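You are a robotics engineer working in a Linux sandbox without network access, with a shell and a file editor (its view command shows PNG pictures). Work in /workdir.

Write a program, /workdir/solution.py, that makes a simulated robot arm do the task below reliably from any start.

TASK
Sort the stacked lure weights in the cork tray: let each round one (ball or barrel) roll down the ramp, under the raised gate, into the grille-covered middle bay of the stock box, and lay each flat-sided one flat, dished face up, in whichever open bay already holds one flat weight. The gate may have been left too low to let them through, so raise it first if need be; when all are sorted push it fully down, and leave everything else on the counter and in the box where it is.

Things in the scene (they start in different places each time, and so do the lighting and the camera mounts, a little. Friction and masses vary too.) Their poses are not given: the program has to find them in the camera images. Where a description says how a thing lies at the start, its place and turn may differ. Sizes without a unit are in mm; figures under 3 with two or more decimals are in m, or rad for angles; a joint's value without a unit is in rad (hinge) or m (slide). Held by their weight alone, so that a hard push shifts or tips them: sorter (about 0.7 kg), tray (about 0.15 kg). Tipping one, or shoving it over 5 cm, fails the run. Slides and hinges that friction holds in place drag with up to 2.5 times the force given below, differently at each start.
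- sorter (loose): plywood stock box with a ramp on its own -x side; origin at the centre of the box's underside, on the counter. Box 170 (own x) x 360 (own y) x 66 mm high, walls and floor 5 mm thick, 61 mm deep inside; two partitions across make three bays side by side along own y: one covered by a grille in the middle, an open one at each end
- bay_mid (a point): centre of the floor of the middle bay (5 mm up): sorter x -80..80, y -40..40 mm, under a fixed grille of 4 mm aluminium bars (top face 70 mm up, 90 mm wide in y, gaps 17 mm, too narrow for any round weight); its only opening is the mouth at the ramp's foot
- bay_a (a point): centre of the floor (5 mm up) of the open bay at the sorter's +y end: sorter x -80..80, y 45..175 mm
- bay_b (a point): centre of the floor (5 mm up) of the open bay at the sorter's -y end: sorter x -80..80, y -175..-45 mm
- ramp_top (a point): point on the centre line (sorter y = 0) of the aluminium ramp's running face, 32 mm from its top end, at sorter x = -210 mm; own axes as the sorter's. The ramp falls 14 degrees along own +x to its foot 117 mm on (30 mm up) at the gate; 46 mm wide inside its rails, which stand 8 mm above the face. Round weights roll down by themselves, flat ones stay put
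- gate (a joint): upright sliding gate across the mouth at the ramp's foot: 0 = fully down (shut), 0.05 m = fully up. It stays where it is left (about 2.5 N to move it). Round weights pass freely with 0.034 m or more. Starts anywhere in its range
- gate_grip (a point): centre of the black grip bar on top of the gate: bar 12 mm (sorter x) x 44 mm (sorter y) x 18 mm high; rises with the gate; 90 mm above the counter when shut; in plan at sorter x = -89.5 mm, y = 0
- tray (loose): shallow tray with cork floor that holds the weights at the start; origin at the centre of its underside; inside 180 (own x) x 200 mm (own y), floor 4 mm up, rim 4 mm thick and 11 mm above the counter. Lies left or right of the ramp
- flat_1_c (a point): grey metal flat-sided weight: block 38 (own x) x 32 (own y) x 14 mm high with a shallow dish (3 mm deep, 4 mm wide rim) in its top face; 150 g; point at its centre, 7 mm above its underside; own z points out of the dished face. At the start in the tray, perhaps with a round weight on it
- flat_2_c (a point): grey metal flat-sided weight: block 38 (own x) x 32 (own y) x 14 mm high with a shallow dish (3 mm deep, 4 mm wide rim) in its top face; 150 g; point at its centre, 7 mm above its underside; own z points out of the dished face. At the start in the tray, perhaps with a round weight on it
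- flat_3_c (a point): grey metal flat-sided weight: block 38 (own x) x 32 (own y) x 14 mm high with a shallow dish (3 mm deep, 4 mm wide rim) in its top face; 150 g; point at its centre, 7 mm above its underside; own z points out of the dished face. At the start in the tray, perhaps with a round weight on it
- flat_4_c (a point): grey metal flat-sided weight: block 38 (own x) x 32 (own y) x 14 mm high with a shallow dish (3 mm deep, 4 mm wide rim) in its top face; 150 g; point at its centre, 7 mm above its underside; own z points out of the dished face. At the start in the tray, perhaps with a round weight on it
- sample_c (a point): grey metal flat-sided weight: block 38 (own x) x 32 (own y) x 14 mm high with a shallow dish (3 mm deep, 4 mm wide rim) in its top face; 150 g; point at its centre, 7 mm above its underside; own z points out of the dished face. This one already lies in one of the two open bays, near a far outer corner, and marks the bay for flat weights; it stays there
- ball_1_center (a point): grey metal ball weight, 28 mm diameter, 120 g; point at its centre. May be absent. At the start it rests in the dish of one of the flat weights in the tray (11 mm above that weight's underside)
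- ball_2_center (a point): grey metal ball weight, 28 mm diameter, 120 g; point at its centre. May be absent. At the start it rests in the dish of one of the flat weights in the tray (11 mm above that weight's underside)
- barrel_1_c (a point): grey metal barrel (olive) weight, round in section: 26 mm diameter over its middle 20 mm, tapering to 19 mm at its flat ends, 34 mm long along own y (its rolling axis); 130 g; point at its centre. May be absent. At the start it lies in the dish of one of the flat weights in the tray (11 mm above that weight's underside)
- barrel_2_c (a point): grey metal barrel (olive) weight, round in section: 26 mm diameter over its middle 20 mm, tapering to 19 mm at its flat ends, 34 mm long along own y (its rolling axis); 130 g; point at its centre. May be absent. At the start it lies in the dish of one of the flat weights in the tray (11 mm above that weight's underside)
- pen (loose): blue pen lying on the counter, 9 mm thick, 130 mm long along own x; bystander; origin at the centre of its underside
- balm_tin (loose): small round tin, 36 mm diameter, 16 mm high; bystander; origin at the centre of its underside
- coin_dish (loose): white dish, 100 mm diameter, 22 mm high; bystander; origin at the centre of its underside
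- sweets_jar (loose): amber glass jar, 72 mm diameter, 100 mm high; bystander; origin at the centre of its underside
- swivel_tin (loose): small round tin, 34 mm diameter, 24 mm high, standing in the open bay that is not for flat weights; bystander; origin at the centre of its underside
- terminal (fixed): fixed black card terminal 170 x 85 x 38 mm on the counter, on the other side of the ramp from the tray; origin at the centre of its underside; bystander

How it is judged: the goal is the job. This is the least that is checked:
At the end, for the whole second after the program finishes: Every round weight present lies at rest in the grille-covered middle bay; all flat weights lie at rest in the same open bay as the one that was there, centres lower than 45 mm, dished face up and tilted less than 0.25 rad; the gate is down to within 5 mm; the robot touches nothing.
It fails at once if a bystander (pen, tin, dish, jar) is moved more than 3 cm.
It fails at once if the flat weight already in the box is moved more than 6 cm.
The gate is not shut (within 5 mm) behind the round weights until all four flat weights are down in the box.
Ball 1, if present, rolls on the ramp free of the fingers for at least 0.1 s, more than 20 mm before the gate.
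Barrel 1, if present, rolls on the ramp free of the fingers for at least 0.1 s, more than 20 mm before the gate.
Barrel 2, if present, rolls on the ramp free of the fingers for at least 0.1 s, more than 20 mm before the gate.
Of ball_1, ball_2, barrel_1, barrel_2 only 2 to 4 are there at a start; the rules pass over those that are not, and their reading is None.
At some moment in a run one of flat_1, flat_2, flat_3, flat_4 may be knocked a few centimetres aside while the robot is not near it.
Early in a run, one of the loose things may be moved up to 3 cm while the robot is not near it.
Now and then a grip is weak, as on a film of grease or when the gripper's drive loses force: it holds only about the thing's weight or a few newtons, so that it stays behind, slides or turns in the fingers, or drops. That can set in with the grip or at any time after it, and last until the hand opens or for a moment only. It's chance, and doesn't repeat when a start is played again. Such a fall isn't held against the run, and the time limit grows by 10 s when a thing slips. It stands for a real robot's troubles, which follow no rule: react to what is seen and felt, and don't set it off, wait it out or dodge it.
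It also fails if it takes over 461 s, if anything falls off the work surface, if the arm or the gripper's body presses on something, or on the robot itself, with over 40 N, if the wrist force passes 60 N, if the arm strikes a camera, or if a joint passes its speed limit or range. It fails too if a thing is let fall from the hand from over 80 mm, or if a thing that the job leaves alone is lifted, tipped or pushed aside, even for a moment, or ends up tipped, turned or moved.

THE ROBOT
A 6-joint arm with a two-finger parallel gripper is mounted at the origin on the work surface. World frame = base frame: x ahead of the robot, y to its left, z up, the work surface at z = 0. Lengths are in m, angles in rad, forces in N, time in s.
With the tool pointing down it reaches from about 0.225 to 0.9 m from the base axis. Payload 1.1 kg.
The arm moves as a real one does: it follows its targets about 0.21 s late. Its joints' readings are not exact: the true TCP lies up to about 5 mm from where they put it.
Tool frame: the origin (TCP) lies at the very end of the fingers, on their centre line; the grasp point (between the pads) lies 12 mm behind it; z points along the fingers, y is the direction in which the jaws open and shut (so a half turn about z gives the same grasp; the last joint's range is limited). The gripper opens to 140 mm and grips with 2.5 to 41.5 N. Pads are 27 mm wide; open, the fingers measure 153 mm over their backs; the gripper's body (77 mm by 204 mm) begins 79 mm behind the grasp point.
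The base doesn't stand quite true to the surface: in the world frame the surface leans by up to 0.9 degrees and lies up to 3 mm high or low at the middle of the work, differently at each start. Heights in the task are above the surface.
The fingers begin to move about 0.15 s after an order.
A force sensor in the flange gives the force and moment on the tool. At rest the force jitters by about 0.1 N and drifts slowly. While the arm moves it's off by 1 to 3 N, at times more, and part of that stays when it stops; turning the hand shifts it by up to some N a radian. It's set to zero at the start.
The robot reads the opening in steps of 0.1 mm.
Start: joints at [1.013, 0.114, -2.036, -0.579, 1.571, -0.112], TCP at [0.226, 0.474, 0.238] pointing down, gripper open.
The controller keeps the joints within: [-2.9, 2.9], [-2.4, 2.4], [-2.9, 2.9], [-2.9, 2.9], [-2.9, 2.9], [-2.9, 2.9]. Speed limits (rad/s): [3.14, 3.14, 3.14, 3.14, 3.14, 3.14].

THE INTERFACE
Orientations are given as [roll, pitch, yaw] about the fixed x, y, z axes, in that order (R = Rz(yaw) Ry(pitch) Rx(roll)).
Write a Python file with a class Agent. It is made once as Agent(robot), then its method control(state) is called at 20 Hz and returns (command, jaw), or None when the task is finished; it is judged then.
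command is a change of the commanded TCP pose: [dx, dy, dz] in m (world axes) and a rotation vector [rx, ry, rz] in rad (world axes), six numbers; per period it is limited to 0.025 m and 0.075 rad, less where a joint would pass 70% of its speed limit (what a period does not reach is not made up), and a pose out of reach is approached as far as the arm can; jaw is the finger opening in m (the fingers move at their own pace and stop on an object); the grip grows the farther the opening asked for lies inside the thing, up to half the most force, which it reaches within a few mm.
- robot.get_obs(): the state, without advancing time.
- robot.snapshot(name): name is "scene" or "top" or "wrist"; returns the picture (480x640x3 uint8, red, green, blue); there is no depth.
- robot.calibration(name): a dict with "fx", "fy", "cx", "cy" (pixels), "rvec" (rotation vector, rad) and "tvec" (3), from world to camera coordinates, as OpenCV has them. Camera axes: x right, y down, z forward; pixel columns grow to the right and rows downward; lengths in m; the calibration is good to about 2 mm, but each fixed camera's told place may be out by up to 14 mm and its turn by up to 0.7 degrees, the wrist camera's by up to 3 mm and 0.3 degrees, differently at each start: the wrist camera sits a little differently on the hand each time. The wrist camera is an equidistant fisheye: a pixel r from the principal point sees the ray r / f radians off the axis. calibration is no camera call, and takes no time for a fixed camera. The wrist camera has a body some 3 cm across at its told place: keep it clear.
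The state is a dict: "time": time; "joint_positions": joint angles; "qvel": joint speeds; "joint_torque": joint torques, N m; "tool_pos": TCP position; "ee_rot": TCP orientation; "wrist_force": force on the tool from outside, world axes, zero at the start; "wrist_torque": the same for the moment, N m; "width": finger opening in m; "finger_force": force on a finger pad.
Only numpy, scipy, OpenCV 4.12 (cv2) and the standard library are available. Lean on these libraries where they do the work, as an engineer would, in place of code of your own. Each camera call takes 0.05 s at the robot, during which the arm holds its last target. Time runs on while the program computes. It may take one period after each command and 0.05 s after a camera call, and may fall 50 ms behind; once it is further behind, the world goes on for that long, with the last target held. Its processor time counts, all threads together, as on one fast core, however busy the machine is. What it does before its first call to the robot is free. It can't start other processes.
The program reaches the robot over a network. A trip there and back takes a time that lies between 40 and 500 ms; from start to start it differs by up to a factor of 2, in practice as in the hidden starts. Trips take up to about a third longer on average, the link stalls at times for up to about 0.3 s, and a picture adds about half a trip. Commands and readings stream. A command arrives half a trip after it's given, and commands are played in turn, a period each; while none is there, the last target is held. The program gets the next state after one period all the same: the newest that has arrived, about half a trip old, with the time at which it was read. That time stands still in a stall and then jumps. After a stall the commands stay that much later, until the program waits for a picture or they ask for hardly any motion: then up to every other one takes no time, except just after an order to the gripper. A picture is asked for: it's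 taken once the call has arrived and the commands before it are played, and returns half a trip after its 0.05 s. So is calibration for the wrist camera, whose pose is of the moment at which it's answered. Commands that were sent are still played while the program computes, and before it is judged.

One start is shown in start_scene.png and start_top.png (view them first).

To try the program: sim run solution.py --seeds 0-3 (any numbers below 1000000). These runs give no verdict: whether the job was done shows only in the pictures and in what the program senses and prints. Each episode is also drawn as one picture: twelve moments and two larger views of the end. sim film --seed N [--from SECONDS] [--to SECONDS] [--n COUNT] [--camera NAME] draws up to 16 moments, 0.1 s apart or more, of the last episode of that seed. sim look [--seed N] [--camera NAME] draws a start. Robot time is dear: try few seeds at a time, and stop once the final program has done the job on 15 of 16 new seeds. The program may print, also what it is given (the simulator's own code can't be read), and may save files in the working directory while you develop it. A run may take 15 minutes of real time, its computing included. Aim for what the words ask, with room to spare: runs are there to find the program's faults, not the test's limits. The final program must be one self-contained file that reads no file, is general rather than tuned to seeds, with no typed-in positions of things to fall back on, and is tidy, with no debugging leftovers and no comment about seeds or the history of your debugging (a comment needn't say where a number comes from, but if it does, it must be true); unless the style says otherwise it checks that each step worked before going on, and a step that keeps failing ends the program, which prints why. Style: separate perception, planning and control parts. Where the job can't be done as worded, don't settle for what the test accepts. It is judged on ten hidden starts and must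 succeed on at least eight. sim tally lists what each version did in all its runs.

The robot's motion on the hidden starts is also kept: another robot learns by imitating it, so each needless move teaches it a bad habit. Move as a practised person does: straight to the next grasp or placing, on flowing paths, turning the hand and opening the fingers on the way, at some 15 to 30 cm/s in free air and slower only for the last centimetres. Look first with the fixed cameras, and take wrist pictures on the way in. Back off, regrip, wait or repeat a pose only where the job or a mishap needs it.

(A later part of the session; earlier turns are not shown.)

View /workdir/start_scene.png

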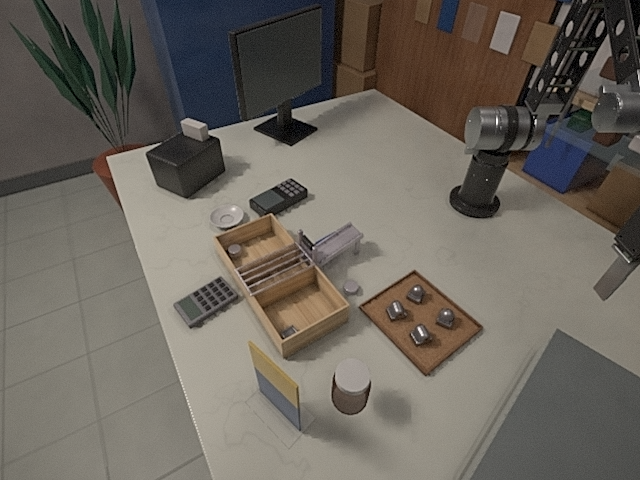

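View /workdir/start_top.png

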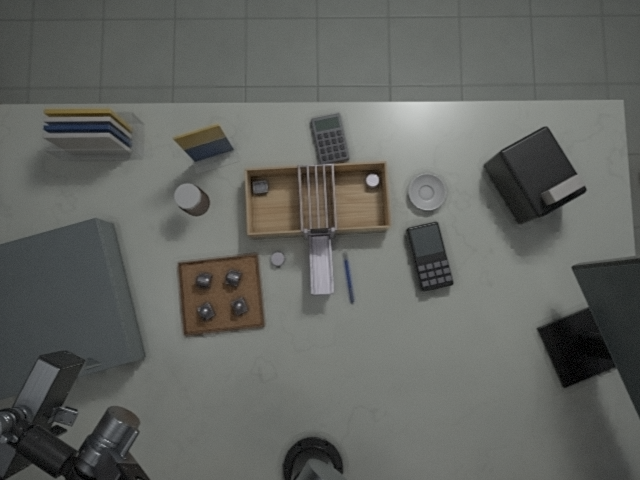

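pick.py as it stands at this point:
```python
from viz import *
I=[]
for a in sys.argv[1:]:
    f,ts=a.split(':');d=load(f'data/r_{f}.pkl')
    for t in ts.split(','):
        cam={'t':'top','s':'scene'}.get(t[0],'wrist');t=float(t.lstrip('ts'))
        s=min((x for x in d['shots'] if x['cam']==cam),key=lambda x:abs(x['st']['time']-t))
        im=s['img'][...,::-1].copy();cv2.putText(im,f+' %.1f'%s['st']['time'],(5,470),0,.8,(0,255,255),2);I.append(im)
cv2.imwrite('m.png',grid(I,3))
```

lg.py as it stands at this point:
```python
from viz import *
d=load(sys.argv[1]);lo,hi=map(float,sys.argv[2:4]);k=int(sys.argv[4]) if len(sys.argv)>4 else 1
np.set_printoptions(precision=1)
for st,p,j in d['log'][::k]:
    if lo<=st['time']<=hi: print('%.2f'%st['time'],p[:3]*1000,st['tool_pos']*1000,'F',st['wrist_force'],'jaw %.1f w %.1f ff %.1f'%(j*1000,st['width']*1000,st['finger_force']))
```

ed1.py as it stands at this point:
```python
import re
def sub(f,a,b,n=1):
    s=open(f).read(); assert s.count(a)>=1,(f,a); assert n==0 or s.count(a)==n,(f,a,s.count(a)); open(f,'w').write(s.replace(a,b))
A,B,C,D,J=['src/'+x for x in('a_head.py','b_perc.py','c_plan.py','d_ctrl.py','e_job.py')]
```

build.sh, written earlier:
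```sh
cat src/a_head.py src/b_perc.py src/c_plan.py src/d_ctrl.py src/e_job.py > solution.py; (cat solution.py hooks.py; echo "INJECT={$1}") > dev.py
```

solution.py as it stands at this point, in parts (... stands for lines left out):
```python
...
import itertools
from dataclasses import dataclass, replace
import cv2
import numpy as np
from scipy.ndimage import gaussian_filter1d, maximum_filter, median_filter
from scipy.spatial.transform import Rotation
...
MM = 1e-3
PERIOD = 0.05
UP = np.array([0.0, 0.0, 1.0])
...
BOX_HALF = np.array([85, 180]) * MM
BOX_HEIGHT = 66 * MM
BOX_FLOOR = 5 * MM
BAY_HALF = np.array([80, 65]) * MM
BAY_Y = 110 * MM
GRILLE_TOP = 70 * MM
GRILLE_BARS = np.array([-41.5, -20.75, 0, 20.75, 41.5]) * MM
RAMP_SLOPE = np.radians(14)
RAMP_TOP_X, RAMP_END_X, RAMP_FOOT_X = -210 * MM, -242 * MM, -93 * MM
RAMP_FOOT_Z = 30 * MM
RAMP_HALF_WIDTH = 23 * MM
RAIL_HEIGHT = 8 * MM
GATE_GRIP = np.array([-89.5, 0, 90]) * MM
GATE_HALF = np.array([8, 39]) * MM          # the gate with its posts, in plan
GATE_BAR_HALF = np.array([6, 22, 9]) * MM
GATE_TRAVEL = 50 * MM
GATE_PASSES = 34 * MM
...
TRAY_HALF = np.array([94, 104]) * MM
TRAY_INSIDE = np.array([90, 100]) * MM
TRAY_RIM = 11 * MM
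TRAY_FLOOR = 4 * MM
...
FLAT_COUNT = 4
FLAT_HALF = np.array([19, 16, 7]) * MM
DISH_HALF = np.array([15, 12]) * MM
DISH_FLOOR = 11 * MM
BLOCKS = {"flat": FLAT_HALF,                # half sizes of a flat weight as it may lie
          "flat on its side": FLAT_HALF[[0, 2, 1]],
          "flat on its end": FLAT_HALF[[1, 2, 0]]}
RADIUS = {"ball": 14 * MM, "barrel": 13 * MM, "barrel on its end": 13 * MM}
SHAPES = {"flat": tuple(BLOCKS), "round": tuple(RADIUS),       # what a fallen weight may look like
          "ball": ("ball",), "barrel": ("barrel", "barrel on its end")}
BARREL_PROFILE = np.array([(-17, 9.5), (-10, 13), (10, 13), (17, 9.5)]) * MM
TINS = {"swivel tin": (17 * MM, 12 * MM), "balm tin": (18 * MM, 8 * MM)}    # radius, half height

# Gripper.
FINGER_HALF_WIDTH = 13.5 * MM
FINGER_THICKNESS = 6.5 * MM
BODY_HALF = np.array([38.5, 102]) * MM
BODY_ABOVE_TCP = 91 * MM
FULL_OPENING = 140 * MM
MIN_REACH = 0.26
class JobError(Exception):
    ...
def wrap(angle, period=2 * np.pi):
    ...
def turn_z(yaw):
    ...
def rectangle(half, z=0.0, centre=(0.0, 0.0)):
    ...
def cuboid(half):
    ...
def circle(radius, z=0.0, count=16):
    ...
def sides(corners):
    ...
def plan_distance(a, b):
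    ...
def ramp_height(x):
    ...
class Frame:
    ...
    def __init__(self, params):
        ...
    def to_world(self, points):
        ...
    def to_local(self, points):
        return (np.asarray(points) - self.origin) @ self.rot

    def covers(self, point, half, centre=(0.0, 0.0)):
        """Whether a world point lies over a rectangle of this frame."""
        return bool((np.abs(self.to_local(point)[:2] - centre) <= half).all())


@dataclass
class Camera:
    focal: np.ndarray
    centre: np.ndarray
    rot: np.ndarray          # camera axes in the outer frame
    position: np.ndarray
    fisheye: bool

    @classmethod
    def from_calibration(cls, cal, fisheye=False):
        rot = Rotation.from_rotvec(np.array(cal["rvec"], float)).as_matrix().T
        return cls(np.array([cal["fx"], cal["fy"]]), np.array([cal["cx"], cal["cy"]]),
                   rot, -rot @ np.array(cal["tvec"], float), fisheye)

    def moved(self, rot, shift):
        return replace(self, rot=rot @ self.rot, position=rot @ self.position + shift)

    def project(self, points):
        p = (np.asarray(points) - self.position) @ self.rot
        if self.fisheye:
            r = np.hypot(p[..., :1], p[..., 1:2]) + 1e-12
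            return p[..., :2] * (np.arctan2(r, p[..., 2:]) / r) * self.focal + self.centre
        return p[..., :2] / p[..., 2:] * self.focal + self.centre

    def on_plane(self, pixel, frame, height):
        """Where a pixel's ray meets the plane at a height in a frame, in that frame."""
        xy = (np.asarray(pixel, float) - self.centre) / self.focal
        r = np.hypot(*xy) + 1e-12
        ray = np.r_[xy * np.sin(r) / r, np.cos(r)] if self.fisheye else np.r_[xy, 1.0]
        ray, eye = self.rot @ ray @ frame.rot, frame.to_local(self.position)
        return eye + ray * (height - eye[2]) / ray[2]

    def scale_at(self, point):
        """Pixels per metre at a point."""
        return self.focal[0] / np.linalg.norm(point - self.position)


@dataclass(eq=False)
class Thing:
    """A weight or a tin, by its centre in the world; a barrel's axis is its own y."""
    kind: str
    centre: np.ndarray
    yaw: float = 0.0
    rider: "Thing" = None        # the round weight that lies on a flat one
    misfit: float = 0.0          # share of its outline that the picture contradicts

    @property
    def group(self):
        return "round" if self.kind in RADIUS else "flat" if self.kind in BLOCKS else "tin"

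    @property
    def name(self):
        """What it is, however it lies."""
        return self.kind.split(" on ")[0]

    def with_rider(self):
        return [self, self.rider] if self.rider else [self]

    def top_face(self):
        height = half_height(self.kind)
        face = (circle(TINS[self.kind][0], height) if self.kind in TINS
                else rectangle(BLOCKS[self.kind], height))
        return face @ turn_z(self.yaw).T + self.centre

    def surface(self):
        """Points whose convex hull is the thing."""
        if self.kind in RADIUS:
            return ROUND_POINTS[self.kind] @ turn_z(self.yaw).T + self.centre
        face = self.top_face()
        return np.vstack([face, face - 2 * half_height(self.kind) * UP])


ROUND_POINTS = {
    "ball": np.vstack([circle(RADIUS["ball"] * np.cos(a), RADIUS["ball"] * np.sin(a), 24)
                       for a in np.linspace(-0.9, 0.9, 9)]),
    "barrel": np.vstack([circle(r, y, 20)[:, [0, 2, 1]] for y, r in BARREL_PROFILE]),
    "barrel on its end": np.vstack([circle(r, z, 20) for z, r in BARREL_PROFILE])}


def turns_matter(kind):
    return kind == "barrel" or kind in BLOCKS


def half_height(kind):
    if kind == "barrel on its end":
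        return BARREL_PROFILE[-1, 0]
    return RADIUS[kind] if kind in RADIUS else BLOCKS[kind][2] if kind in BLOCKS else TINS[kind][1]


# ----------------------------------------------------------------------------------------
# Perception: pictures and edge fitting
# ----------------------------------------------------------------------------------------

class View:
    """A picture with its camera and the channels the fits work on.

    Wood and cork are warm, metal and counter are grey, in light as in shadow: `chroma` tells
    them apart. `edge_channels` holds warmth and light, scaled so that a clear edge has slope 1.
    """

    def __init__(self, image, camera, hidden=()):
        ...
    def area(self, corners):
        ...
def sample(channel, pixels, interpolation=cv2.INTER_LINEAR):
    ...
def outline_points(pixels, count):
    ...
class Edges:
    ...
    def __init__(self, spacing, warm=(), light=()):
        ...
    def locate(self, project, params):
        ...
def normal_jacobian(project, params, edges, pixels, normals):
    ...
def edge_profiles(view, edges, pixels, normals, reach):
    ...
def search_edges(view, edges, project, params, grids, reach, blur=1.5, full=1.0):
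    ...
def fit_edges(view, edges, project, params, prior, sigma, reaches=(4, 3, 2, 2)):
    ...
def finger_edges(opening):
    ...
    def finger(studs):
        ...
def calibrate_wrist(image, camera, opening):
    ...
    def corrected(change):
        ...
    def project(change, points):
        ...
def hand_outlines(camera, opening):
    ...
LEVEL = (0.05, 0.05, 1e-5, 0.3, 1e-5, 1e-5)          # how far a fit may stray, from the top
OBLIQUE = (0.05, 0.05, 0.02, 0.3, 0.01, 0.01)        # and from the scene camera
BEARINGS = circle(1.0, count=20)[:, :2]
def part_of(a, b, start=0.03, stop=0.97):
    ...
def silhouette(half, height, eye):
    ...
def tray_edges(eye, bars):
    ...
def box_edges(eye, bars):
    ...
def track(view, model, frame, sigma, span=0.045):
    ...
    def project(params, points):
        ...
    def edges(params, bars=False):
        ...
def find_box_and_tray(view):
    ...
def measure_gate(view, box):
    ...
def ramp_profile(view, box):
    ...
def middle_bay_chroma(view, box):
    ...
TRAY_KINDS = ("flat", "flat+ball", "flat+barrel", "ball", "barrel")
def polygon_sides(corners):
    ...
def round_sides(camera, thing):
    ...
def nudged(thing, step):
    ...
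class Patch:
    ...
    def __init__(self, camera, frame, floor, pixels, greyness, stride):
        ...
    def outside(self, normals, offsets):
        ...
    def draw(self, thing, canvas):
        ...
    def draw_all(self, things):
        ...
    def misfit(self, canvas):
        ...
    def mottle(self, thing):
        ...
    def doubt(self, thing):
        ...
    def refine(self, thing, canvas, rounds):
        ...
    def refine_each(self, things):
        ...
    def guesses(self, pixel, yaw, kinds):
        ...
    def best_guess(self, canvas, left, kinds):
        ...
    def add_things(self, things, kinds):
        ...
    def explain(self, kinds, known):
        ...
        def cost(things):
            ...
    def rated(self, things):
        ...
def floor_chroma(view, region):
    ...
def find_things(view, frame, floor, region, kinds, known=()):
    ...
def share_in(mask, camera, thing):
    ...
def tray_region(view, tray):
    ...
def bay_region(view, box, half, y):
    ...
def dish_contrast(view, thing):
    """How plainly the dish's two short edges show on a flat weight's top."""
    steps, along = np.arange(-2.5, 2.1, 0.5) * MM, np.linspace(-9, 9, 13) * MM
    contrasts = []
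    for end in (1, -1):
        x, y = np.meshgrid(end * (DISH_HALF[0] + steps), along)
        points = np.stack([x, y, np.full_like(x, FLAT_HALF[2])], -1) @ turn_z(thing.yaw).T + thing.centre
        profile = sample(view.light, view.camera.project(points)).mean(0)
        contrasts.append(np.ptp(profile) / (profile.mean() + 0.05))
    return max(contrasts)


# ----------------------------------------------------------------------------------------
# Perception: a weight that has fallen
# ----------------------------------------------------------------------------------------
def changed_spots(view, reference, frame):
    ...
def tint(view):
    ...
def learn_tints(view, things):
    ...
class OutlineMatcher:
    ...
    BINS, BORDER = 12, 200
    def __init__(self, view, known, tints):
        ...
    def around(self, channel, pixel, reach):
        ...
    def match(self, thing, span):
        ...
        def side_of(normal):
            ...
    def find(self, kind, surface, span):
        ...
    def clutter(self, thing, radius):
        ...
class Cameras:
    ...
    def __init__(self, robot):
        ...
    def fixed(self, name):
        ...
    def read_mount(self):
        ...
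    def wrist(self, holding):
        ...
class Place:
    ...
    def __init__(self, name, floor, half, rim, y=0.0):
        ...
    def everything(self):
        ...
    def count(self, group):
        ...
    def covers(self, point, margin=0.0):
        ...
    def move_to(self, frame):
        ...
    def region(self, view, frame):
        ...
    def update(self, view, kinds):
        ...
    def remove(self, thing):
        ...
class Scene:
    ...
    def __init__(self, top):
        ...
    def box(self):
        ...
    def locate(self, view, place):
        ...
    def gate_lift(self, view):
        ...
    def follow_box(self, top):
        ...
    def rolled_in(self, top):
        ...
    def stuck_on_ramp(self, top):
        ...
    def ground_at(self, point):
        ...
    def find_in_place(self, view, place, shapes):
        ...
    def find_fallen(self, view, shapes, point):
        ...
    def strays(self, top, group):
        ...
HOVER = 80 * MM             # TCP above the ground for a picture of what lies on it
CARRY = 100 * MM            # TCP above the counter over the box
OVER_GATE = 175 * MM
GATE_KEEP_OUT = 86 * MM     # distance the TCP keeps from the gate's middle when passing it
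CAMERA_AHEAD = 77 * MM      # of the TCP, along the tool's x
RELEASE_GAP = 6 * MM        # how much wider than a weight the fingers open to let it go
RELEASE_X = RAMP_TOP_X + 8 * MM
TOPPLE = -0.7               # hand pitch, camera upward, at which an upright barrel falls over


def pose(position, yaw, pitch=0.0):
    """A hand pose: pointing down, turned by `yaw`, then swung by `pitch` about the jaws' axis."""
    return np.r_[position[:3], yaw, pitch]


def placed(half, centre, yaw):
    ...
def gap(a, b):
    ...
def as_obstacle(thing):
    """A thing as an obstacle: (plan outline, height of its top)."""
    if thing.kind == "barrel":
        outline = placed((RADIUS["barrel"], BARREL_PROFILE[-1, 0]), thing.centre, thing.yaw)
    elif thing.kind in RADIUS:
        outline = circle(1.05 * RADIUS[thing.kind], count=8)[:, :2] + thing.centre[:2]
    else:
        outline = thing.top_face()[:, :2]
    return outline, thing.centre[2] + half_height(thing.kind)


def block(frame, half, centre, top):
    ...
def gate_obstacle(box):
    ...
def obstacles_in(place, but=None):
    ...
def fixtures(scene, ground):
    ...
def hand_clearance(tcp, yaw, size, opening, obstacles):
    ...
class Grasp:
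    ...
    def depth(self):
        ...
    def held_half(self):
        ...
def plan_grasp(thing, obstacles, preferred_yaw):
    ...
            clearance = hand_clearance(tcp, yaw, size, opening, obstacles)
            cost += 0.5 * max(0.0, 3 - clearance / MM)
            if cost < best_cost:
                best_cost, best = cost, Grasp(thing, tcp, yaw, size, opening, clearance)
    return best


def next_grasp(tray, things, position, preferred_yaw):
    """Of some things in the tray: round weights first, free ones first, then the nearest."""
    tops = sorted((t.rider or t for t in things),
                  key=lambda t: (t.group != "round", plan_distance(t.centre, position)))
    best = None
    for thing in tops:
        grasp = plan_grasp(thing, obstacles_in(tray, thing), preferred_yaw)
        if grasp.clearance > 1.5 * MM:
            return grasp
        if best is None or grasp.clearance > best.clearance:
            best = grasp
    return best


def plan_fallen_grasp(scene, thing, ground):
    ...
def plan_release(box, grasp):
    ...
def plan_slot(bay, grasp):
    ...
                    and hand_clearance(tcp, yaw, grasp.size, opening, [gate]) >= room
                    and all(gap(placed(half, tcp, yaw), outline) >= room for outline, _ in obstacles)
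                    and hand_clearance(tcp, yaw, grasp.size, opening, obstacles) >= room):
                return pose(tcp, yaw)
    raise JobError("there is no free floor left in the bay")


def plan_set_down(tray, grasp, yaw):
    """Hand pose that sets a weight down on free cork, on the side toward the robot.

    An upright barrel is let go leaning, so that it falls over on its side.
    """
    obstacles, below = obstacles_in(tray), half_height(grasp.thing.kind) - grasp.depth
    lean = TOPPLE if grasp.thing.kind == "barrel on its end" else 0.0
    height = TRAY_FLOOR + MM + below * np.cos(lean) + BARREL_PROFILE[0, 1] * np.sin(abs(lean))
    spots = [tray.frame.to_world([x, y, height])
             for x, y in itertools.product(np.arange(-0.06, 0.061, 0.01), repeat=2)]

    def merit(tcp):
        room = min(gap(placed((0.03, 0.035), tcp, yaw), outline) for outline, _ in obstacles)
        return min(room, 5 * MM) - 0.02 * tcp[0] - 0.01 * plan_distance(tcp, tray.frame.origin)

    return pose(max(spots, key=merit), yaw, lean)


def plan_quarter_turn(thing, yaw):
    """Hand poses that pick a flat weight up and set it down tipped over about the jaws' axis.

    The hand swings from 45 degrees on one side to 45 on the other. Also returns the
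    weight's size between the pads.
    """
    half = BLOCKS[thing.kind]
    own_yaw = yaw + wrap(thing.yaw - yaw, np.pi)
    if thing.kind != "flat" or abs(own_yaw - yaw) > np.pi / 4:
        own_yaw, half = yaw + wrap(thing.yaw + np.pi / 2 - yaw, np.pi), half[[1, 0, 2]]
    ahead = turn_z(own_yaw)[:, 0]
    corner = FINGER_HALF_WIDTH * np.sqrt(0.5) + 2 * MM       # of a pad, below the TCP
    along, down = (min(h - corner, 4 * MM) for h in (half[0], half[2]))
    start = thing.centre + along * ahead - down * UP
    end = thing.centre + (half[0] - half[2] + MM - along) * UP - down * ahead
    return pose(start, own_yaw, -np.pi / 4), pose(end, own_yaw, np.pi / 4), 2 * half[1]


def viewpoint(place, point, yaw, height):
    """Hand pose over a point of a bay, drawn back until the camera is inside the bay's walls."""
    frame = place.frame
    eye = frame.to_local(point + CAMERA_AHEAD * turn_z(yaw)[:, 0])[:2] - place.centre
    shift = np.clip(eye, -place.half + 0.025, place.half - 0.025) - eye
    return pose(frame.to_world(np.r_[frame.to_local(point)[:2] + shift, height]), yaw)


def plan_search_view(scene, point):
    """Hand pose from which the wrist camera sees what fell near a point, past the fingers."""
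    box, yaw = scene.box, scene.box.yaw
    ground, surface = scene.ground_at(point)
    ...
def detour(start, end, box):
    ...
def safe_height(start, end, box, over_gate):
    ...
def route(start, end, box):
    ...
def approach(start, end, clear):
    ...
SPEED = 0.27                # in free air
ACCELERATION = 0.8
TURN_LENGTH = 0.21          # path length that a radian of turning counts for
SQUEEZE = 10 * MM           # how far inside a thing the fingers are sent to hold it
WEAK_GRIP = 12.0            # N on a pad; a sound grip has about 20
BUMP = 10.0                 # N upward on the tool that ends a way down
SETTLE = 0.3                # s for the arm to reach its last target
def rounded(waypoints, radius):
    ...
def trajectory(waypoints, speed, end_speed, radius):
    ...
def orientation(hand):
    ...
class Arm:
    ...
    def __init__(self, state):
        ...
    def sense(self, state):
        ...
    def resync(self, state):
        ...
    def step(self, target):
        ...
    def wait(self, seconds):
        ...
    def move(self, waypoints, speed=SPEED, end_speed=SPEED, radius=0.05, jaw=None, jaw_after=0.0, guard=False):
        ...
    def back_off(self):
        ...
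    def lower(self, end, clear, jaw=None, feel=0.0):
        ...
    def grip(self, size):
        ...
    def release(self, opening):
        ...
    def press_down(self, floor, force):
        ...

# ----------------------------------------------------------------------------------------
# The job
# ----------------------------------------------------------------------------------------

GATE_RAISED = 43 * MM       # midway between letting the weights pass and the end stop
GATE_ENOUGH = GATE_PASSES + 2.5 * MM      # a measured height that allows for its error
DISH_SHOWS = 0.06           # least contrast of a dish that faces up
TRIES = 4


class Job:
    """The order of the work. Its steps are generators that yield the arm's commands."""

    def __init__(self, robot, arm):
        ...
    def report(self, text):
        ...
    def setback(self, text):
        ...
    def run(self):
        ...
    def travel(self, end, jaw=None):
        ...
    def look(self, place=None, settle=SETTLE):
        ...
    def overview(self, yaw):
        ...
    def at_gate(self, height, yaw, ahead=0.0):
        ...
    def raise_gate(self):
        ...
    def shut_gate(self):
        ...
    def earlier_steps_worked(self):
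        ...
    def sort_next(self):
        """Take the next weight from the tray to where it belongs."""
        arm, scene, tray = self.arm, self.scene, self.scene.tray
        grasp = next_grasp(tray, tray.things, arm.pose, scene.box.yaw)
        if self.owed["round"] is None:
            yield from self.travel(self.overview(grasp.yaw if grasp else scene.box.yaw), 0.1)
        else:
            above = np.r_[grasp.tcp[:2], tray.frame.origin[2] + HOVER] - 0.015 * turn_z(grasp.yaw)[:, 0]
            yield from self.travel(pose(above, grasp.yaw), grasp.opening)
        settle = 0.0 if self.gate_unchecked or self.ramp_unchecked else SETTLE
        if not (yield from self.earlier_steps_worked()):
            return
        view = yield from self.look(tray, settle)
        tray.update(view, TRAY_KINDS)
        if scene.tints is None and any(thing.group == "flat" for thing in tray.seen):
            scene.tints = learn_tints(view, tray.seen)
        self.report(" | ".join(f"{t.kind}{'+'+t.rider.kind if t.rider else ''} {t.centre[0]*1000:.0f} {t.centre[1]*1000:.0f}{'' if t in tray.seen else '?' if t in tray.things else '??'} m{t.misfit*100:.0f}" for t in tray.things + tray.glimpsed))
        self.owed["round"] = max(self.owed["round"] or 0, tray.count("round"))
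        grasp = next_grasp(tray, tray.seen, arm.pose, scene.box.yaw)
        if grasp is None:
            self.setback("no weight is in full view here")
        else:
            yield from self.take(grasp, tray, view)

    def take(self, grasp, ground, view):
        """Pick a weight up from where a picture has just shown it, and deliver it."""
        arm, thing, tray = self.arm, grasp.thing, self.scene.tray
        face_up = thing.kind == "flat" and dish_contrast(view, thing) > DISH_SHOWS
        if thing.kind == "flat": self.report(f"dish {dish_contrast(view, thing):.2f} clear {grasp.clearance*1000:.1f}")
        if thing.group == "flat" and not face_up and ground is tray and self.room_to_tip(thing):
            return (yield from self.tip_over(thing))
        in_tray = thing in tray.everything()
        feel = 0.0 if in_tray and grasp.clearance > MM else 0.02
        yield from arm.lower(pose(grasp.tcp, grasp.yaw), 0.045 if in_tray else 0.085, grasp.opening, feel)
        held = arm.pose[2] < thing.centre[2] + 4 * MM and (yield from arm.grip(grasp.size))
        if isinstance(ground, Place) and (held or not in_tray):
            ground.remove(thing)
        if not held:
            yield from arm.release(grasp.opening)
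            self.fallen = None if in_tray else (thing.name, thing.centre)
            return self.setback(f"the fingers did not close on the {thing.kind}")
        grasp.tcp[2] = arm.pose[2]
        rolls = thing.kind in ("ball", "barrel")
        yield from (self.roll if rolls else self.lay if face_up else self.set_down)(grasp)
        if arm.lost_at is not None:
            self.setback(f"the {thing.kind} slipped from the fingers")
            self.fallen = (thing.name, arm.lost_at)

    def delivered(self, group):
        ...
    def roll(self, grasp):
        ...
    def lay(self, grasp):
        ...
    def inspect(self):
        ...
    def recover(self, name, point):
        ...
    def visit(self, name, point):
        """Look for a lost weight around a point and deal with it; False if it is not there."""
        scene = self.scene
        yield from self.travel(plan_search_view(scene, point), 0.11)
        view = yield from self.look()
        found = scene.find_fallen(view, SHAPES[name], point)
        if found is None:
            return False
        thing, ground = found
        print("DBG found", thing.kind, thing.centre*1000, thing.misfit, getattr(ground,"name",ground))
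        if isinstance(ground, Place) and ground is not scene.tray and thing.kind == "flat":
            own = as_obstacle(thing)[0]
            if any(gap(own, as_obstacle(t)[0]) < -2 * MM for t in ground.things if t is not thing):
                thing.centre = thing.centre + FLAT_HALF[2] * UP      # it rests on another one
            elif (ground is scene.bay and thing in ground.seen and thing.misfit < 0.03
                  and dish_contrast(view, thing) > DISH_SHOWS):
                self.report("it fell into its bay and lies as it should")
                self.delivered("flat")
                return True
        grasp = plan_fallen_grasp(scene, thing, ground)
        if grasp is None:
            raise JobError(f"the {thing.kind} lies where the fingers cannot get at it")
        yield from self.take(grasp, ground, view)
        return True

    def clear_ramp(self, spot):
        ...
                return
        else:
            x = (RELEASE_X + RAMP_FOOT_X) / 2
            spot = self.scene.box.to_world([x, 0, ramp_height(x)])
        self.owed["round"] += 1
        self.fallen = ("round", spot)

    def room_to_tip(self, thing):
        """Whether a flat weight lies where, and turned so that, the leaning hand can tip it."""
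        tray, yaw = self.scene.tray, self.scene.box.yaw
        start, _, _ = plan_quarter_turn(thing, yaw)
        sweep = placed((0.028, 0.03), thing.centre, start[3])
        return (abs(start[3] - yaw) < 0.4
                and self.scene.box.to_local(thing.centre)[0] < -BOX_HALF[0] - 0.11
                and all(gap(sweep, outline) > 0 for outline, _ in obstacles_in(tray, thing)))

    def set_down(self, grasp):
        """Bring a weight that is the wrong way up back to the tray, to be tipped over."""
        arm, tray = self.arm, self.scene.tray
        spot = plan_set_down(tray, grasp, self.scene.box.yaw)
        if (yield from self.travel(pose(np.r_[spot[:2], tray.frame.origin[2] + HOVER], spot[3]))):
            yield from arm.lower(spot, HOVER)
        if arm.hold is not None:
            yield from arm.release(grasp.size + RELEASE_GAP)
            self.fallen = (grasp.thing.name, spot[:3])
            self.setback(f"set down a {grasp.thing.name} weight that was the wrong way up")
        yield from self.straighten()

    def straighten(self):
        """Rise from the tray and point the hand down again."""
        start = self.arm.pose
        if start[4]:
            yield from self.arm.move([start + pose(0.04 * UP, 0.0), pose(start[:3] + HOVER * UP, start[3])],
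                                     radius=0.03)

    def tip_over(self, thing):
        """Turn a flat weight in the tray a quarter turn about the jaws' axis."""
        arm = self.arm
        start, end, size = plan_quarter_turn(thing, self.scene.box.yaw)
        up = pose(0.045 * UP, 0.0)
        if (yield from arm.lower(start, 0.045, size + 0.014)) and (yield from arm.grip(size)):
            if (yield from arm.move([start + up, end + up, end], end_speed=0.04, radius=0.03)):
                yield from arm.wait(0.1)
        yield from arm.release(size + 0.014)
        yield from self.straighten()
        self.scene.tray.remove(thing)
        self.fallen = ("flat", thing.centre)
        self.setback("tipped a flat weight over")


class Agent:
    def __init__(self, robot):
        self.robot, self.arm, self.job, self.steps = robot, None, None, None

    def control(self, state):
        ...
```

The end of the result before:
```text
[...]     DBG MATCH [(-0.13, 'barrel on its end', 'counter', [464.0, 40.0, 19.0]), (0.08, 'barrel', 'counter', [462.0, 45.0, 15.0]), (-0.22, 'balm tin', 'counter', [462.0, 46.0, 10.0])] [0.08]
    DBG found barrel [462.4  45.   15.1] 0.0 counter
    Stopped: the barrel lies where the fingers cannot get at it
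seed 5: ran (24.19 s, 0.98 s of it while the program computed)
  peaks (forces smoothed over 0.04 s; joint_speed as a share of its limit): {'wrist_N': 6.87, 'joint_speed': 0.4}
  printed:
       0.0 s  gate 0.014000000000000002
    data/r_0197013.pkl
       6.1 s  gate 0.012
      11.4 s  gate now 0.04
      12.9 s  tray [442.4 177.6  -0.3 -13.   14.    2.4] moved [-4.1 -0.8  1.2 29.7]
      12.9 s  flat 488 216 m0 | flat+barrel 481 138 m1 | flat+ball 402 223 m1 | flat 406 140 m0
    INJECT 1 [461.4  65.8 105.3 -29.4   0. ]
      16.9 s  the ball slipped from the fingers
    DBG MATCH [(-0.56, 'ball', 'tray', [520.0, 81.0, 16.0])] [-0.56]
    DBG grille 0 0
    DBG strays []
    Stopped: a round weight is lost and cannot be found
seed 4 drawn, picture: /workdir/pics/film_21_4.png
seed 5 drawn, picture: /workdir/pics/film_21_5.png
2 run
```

```bash
cd /workdir && python3 pick.py 0146214:11 0197013:18.5,t22; python3 lg.py data/r_0197013.pkl 15.5 17.6 2
```

View /workdir/m.png

```text
15.53 [413.9 190.6  95.1] [402.2 222.6  23.8] F [ 2.5 -2.   5.5] jaw 18.0 w 26.9 ff 20.8
15.62 [423.1 166.5  98.4] [401.6 222.4  24. ] F [ 3.6 -0.7 -0.7] jaw 18.0 w 26.9 ff 20.8
15.72 [432.7 141.4 100.1] [400.  221.8  27.8] F [ 4.1 -1.  -2.7] jaw 18.0 w 26.9 ff 20.8
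15.82 [442.3 116.2 101.9] [399.4 221.5  39.7] F [ 4.  -1.5 -2.1] jaw 18.0 w 26.9 ff 20.7
15.93 [451.8  91.  103.6] [400.2 221.2  55.4] F [ 2.9 -0.8 -1.5] jaw 18.0 w 26.9 ff 20.8
16.02 [461.4  65.8 105.3] [402.2 217.8  69.5] F [ 3.5 -0.6 -1.3] jaw 18.0 w 26.9 ff 20.8
16.12 [471.   40.6 107. ] [406.6 207.3  82.8] F [ 4.2 -1.1 -0.5] jaw 18.0 w 26.9 ff 20.8
16.23 [480.6  15.4 108.8] [413.1 190.8  90.9] F [ 3.6 -0.9 -1.5] jaw 18.0 w 26.9 ff 20.8
16.32 [490.2  -9.8 110.5] [420.6 171.4  95.2] F [ 4.  -1.  -0.9] jaw 18.0 w 26.9 ff 20.8
16.43 [499.6 -34.4 112.2] [430.3 146.   98.2] F [ 4.8 -1.1 -1.1] jaw 18.0 w 26.9 ff 20.8
16.52 [507.3 -54.6 113.6] [439.6 121.6 100.2] F [ 3.5 -0.6 -1.3] jaw 18.0 w 26.9 ff 20.8
16.62 [512.2 -67.6 114.4] [448.4  98.9 102. ] F [ 3.6 -0.9 -1.9] jaw 18.0 w 26.9 ff 20.8
16.72 [513.8 -71.9 114.7] [458.5  74.  104.6] F [ 3.8 -0.7  0.1] jaw 18.0 w 29.2 ff 0.0
16.82 [514.3 -73.2 114.8] [468.4  49.  106.7] F [ 2.7 -0.9  1.1] jaw 18.0 w 28.2 ff 0.0
16.93 [513.3 -72.1 114.8] [478.8  21.8 108.6] F [ 3.6 -1.1  0.4] jaw 110.0 w 19.3 ff 0.0
17.02 [508.3 -65.9 114.5] [488.4  -3.1 110.3] F [ 3.5 -0.6  1.8] jaw 110.0 w 18.1 ff 0.0
17.12 [498.1 -53.5 113.9] [496.6 -24.7 111.7] F [ 4.3 -1.9 -0. ] jaw 110.0 w 18.0 ff 0.0
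17.23 [483.3 -35.4 113. ] [504.5 -46.  113.2] F [ 4.8 -1.7 -0.2] jaw 110.0 w 18.0 ff 0.0
17.32 [466.3 -14.6 112.1] [509.3 -59.3 114. ] F [ 3.5 -1.6  0.9] jaw 110.0 w 18.0 ff 0.0
17.42 [449.7   5.7 111.1] [511.8 -66.2 114.4] F [ 3.5 -1.3  0.4] jaw 110.0 w 18.0 ff 0.0
17.52 [436.2  22.2 110.3] [512.9 -69.7 114.6] F [ 4.3 -1.3 -0.3] jaw 110.0 w 18.0 ff 0.0
```

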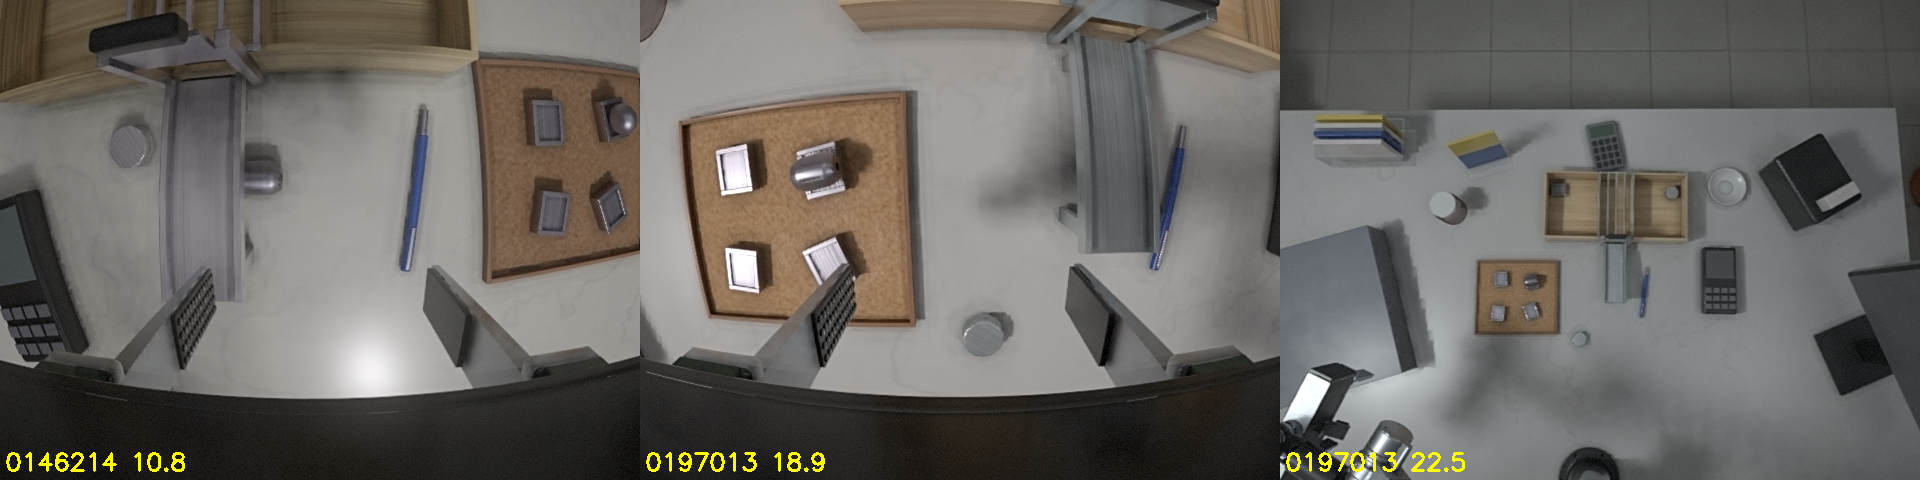

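```bash
cd /workdir && cat > ed5.py <<'E'
from ed1 import *
s=open(C).read()
a=s.index('@dataclass\nclass Grasp');b=s.index('def next_grasp')
s=s[:a]+'''@dataclass
class Grasp:
    thing: Thing
    tcp: np.ndarray
    yaw: float
    size: float              # of the thing between the pads
    opening: float           # on the way in
    clearance: float
    makeshift: bool          # good for getting the thing out of a corner, not for delivering it

    @property
    def depth(self):
        """How far the finger tips reach below the thing's centre."""
        return self.thing.centre[2] - self.tcp[2]

    def held_half(self):
        """Half sizes of the held thing about the TCP, along the tool's x and y; its half height."""
        points = (self.thing.surface() - self.tcp) @ turn_z(self.yaw)
        return np.r_[np.abs(points[:, :2]).max(0), half_height(self.thing.kind)]


def ways_to_grasp(thing, preferred_yaw):
    """Hand yaws, each with the size between the pads; and depths of the finger tips in mm.

    Round weights are held a little below their middle, above the flat weight under them;
    barrels by their ends, so that they are let go square to the ramp.
    """
    if thing.kind == "barrel":
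        return [(thing.yaw, 2 * BARREL_HALF_LENGTH), (thing.yaw + np.pi / 2, 2 * RADIUS["barrel"])], (6, 3, -2.5)
    if thing.kind in RADIUS:
        turns = np.radians(sorted(range(-90, 90, 15), key=abs))
        return [(preferred_yaw + turn, 2 * RADIUS[thing.kind]) for turn in turns], (6, 3)
    half = BLOCKS[thing.kind]
    across, along = (thing.yaw, 2 * half[1]), (thing.yaw + np.pi / 2, 2 * half[0])
    return ([across, along] if thing.kind == "flat" else [along]), (3, -1.5)


def plan_grasp(thing, obstacles, preferred_yaw):
    """The grasp from above with the least turning that leaves the fingers room."""
    ways, depths = ways_to_grasp(thing, preferred_yaw)
    shifts = (0, 6, -6, 11, -11) if turns_matter(thing.kind) else (0, 5, -5)
    obstacles = [o for o in obstacles if o[1] > thing.centre[2] - 8 * MM]
    best_cost, best = np.inf, None
    for shift, (yaw, size), depth, spare in itertools.product(shifts, ways, depths, (14, 9, 5)):
        yaw = preferred_yaw + wrap(yaw - preferred_yaw, np.pi)
        makeshift = shift != 0 or (thing.kind == "barrel" and size < 2 * BARREL_HALF_LENGTH)
        cost = (0.2 * abs(yaw - preferred_yaw) + 0.2 * (size > 35 * MM) + 0.2 * (depths[0] - depth)
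                + 0.04 * (14 - spare) + 2.2 * makeshift + 0.04 * abs(shift))
        if cost < best_cost:
            tcp = thing.centre + MM * (shift * turn_z(yaw)[:, 0] - depth * UP)
            opening = size + spare * MM
            clearance = hand_clearance(tcp, yaw, size, opening, obstacles)
            cost += 0.5 * max(0.0, 3 - clearance / MM) + max(0.0, -clearance / MM)
            if cost < best_cost:
                best_cost, best = cost, Grasp(thing, tcp, yaw, size, opening, clearance, makeshift)
    return best


'''+s[b:]
a=s.index('def plan_set_down');b=s.index('def viewpoint')
s=s[:a]+'''def plan_set_down(tray, grasp, yaw):
    """Hand pose that sets a weight down on free cork, on the side toward the robot.

    One that stands on its side or end is let go leaning, so that it falls over.
    """
    obstacles, half = obstacles_in(tray), grasp.held_half()
    lean = TOPPLE if grasp.thing.kind != grasp.thing.name else 0.0
    height = TRAY_FLOOR + MM + (half[2] - grasp.depth) * np.cos(lean) - half[0] * np.sin(lean)
    height = max(height, TRAY_FLOOR + MM - FINGER_HALF_WIDTH * np.sin(lean))
    spots = [tray.frame.to_world([x, y, height])
             for x, y in itertools.product(np.arange(-0.07, 0.071, 0.01), repeat=2)]

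    def merit(tcp):
        outline = placed((max(half[0], 0.02), half[1] + RELEASE_GAP / 2 + FINGER_THICKNESS), tcp, yaw)
        room = min(gap(outline, other) for other, _ in obstacles)
        return min(room, 0.015) - 0.05 * tcp[0] - 0.02 * plan_distance(tcp, tray.frame.origin)

    return pose(max(spots, key=merit), yaw, lean)


def plan_quarter_turn(scene, thing):
    """How to pick a flat weight in the tray up and stand it on its side; None for lack of room.

    The hand swings through a right angle, the same way as it leans to topple a weight.
    Returns the first and last hand pose and the weight's size between the pads.
    """
    box, half = scene.box, FLAT_HALF
    yaw = box.yaw + wrap(thing.yaw - box.yaw, np.pi / 2)
    if abs(wrap(thing.yaw - yaw, np.pi)) > 1:
        half = half[[1, 0, 2]]
    sweep = placed((0.028, 0.03), thing.centre, yaw)
    if (abs(yaw - box.yaw) > 0.4 or box.to_local(thing.centre)[0] > -BOX_HALF[0] - 0.1
            or any(gap(sweep, outline) < 0 for outline, _ in obstacles_in(scene.tray, thing))):
        return None
    first, last = TIP_FROM, TIP_FROM - np.pi / 2
    ahead, along = turn_z(yaw)[:, 0], 3 * MM
    above = FINGER_HALF_WIDTH * np.sin(first) + 2 * MM - half[2]     # keeps the pads off the cork
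    start = thing.centre - along * ahead + above * UP
    end = thing.centre + (half[0] - half[2] + MM - along) * UP - above * ahead
    return pose(start, yaw, first), pose(end, yaw, last), 2 * half[1]


'''+s[b:]
open(C,'w').write(s)
sub(C,'TOPPLE = -0.7               # hand pitch, camera upward, at which an upright barrel falls over\n','TOPPLE = -0.7               # hand pitch, camera upward, at which an upright weight falls over\nTIP_FROM = 0.65             # hand pitch, camera downward, that still clears the box\n')
sub(A,'BARREL_PROFILE = np.array([(-17, 9.5), (-10, 13), (10, 13), (17, 9.5)]) * MM\n','BARREL_PROFILE = np.array([(-17, 9.5), (-10, 13), (10, 13), (17, 9.5)]) * MM\nBARREL_HALF_LENGTH = 17 * MM\n')
sub(A,'return BARREL_PROFILE[-1, 0]','return BARREL_HALF_LENGTH')
sub(C,'BARREL_PROFILE[-1, 0]','BARREL_HALF_LENGTH')
s=open(J).read()
a=s.index('    def room_to_tip');b=s.index('class Agent')
s=s[:a]+'''    def set_down(self, grasp):
        """Bring a weight that cannot be delivered as it is held back to the tray."""
        arm, tray = self.arm, self.scene.tray
        spot = plan_set_down(tray, grasp, self.scene.box.yaw)
        if (yield from self.travel(pose(np.r_[spot[:2], tray.frame.origin[2] + HOVER], spot[3]))):
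            yield from arm.lower(spot, 0.03)
        if arm.hold is not None:
            yield from arm.release(grasp.size + RELEASE_GAP)
            self.fallen = (grasp.thing.name, spot[:3])
            self.setback(f"set the {grasp.thing.kind} down in the tray for a better grasp")
        yield from self.straighten()

    def tip_over(self, thing, start, end, size):
        """Stand a flat weight that lies face down on its side."""
        arm, up = self.arm, pose(0.045 * UP, 0.0)
        if (yield from arm.lower(start, 0.045, size + 0.014)) and (yield from arm.grip(size)):
            yield from arm.move([start + up, end + up], radius=0.03)
            yield from arm.lower(end, 0.03)
        yield from arm.release(size + 0.014)
        yield from self.straighten()
        self.scene.tray.remove(thing)
        self.fallen = ("flat", thing.centre)
        self.setback("tipped a flat weight that lay face down")

    def straighten(self):
        """Rise from the tray and point the hand down again."""
        start = self.arm.pose
        if start[4]:
            upright = pose(start[:3] + HOVER * UP, start[3])
            yield from self.arm.move([start + pose(0.04 * UP, 0.0), upright], radius=0.03)


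'''+s[b:]
open(J,'w').write(s)
sub(J,'''        face_up = thing.kind == "flat" and dish_contrast(view, thing) > DISH_SHOWS
        if thing.kind == "flat": self.report(f"dish {dish_contrast(view, thing):.2f} clear {grasp.clearance*1000:.1f}")
        if thing.group == "flat" and not face_up and ground is tray and self.room_to_tip(thing):
            return (yield from self.tip_over(thing))
''','''        print("DBG take", thing.kind, "dish %.2f" % dish_contrast(view, thing) if thing.kind == "flat" else "", "clear %.1f" % (grasp.clearance*1000), grasp.makeshift)
        if face_down(view, thing) and ground is tray:
            turn = plan_quarter_turn(self.scene, thing)
            if turn:
                return (yield from self.tip_over(thing, *turn))
''')
sub(J,'''        rolls = thing.kind in ("ball", "barrel")
        yield from (self.roll if rolls else self.lay if face_up else self.set_down)(grasp)
''','''        if grasp.makeshift or thing.kind != thing.name or face_down(view, thing):
            yield from self.set_down(grasp)
        else:
            yield from (self.roll if thing.group == "round" else self.lay)(grasp)
''')
sub(J,'''        grasp = next_grasp(tray, tray.seen, arm.pose, scene.box.yaw)
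''','''        face_up = [thing for thing in tray.seen if not face_down(view, thing)]
        grasp = next_grasp(tray, face_up or tray.seen, arm.pose, scene.box.yaw)
''')
sub(J,'''            elif (ground is scene.bay and thing in ground.seen and thing.misfit < 0.03
                  and dish_contrast(view, thing) > DISH_SHOWS):
''','''            elif (ground is scene.bay and thing in ground.seen and thing.misfit < 0.03
                  and not face_down(view, thing)):
''')
sub(J,'''        grasp = plan_fallen_grasp(scene, thing, ground)
''','''        if (ground is scene.tray and len(ground.things) > 1 and face_down(view, thing)
                and not plan_quarter_turn(scene, thing)):
            return True          # there will be room to tip it once the others are gone
        grasp = plan_fallen_grasp(scene, thing, ground)
''')
sub(J,'DISH_SHOWS = 0.06           # least contrast of a dish that faces up\n','')
sub(B,'''    return max(contrasts)
''','''    return max(contrasts)


def face_down(view, thing):
    return thing.kind == "flat" and not thing.rider and dish_contrast(view, thing) < 0.06
''')
E
python3 ed5.py; sh build.sh "1:.16, 5:.15"; sim run dev.py --seeds 4 > o.txt;  sh build.sh "1:.06, 4:.15,6:.2"; sim run dev.py --seeds 5 >> o.txt; cat o.txt
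```

```text
seed 4: ran (13.11 s, 1.48 s of it while the program computed)
  peaks (forces smoothed over 0.04 s; joint_speed as a share of its limit): {'wrist_N': 4.25, 'joint_speed': 0.23}
  printed:
       0.0 s  gate 0.047
    data/r_0146214.pkl
       5.8 s  tray [ 458.7 -238.     2.2   46.1   -0.4   14.5] moved [ 6.5 -5.2  2.2 19.3]
       5.8 s  flat+ball 506 -277 m1 | flat 498 -193 m0 | flat 423 -277 m0 | flat+barrel 421 -200 m2
    DBG take barrel  clear 74.2 False
    INJECT 1 [454.4 -40.2 112.4 -76.4   0. ]
       9.4 s  the barrel slipped from the fingers
    DBG MATCH [(0.09, 'balm tin', 'counter', [468.0, 28.0, 10.0]), (0.26, 'barrel', 'counter', [468.0, 27.0, 15.0]), (-0.09, 'barrel on its end', 'counter', [470.0, 30.0, 19.0])] [0.26]
    DBG found barrel [467.6  27.3  15. ] 0.0 counter
    Stopped: the barrel lies where the fingers cannot get at it
seed 4 drawn, picture: /workdir/pics/film_22_4.png
1 run
seed 5: ran (98.52 s, 5.03 s of it while the program computed)
  peaks (forces smoothed over 0.04 s; joint_speed as a share of its limit): {'wrist_N': 15.28, 'joint_speed': 0.4}
  printed:
       0.0 s  gate 0.014000000000000002
    data/r_0197013.pkl
       6.1 s  gate 0.012
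      11.3 s  gate now 0.039
      12.9 s  tray [442.4 177.6  -0.3 -13.3  13.6   2.3] moved [-4.1 -0.8  1.3 29.4]
      12.9 s  flat 488 216 m0 | flat+barrel 481 138 m1 | flat+ball 402 223 m1 | flat 406 139 m0
    DBG take ball  clear 51.1 False
    INJECT 1 [427.9 154.   99.3 -29.5   0. ]
      16.7 s  the ball slipped from the fingers
    DBG found ball [450.9 156.7  17.3] 0.016306716087110283 tray
    DBG take ball  clear 3.1 False
    DBG ramp -0.06
    DBG grille 354 354
      28.1 s  flat+barrel 487 139 m1 | flat 488 217 m0 | flat 402 138 m1 | flat 402 224? m1
    DBG take barrel  clear 1000.0 False
    DBG ramp -0.05
    DBG grille 1243 889
      36.7 s  flat 487 139 m0 | flat 488 217 m0 | flat 402 138 m1 | flat 402 224? m1
    DBG take flat dish 0.31 clear 29.1 False
    INJECT 4 [604.3  39.9  96.3 -39.8   0. ]
      41.1 s  the flat slipped from the fingers
    DBG found flat [618.3  34.    9.8] 0.0036059850826859474 bay
      43.0 s  it fell into its bay and lies as it should
      45.5 s  flat 488 217 m0 | flat 402 223 m0 | flat 401 138? m1
    DBG take flat dish 0.33 clear 29.3 False
      50.1 s  bay [ 47.3 147.2] m1 | [-52.3 108.4]? m0
      55.2 s  flat 401 224 m0 | flat 400 138 m0
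    DBG take flat dish 0.20 clear 27.5 False
    INJECT 6 [577.3  41.5  96.4  65.2   0. ]
      60.0 s  the flat slipped from the fingers
    DBG MATCH [(-0.06, 'flat on its end', 'counter', [533.0, 53.0, 16.0]), (-0.4, 'flat on its end', 'bay', [595.0, 73.0, 22.0]), (-0.04, 'flat on its side', 'counter', [530.0, 55.0, 13.0]), (-0.41, 'flat on its side', 'bay', [601.0, -2.0, 18.0])] [-0.04]
    DBG strays [[543.4  -2.9   9. ]
     [696.9 -89.2   6.8]
     [589.4 -85.3   7.4]]
    DBG MATCH [(0.51, 'flat', 'counter', [536.0, 12.0, 4.0]), (-0.09, 'balm tin', 'counter', [537.0, 11.0, 5.0]), (-0.14, 'flat on its side', 'counter', [533.0, 7.0, 13.0]), (-0.11, 'flat on its end', 'counter', [546.0, 4.0, 16.0])] [0.51]
    DBG found flat [536.3  12.4   4.3] 0.0 counter
    DBG take flat dish 0.07 clear 8.6 False
      78.8 s  bay [55.9 79.4] m1 | [ 46.8 147.2] m1 | [-52.3 108.3]? m0
      83.7 s  flat 402 224 m0
    DBG take flat dish 0.30 clear 23.5 False
      88.5 s  bay [55.8 79.1] m0 | [ 46.8 147.2] m0 | [11.7 80. ] m1 | [-52.3 108.3]? m0
      92.9 s  bay [667.  -76.   -4.7 -32.2  15.3   5.6] moved [-2.8  1.1 -0.1 -0.7]
      92.9 s  bay [55.6 79.3] m1 d0.33 | [  8.4 127.8] m1 d0.24 | [ 46.5 146.5] m2 d0.22 | [11.9 80.1] m0 d0.03 | [-52.6 108.8] m1 d0.23
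      95.9 s  push True 0.7
      96.8 s  sorted, gate shut
seed 5 drawn, picture: /workdir/pics/film_23_5.png
1 run
```

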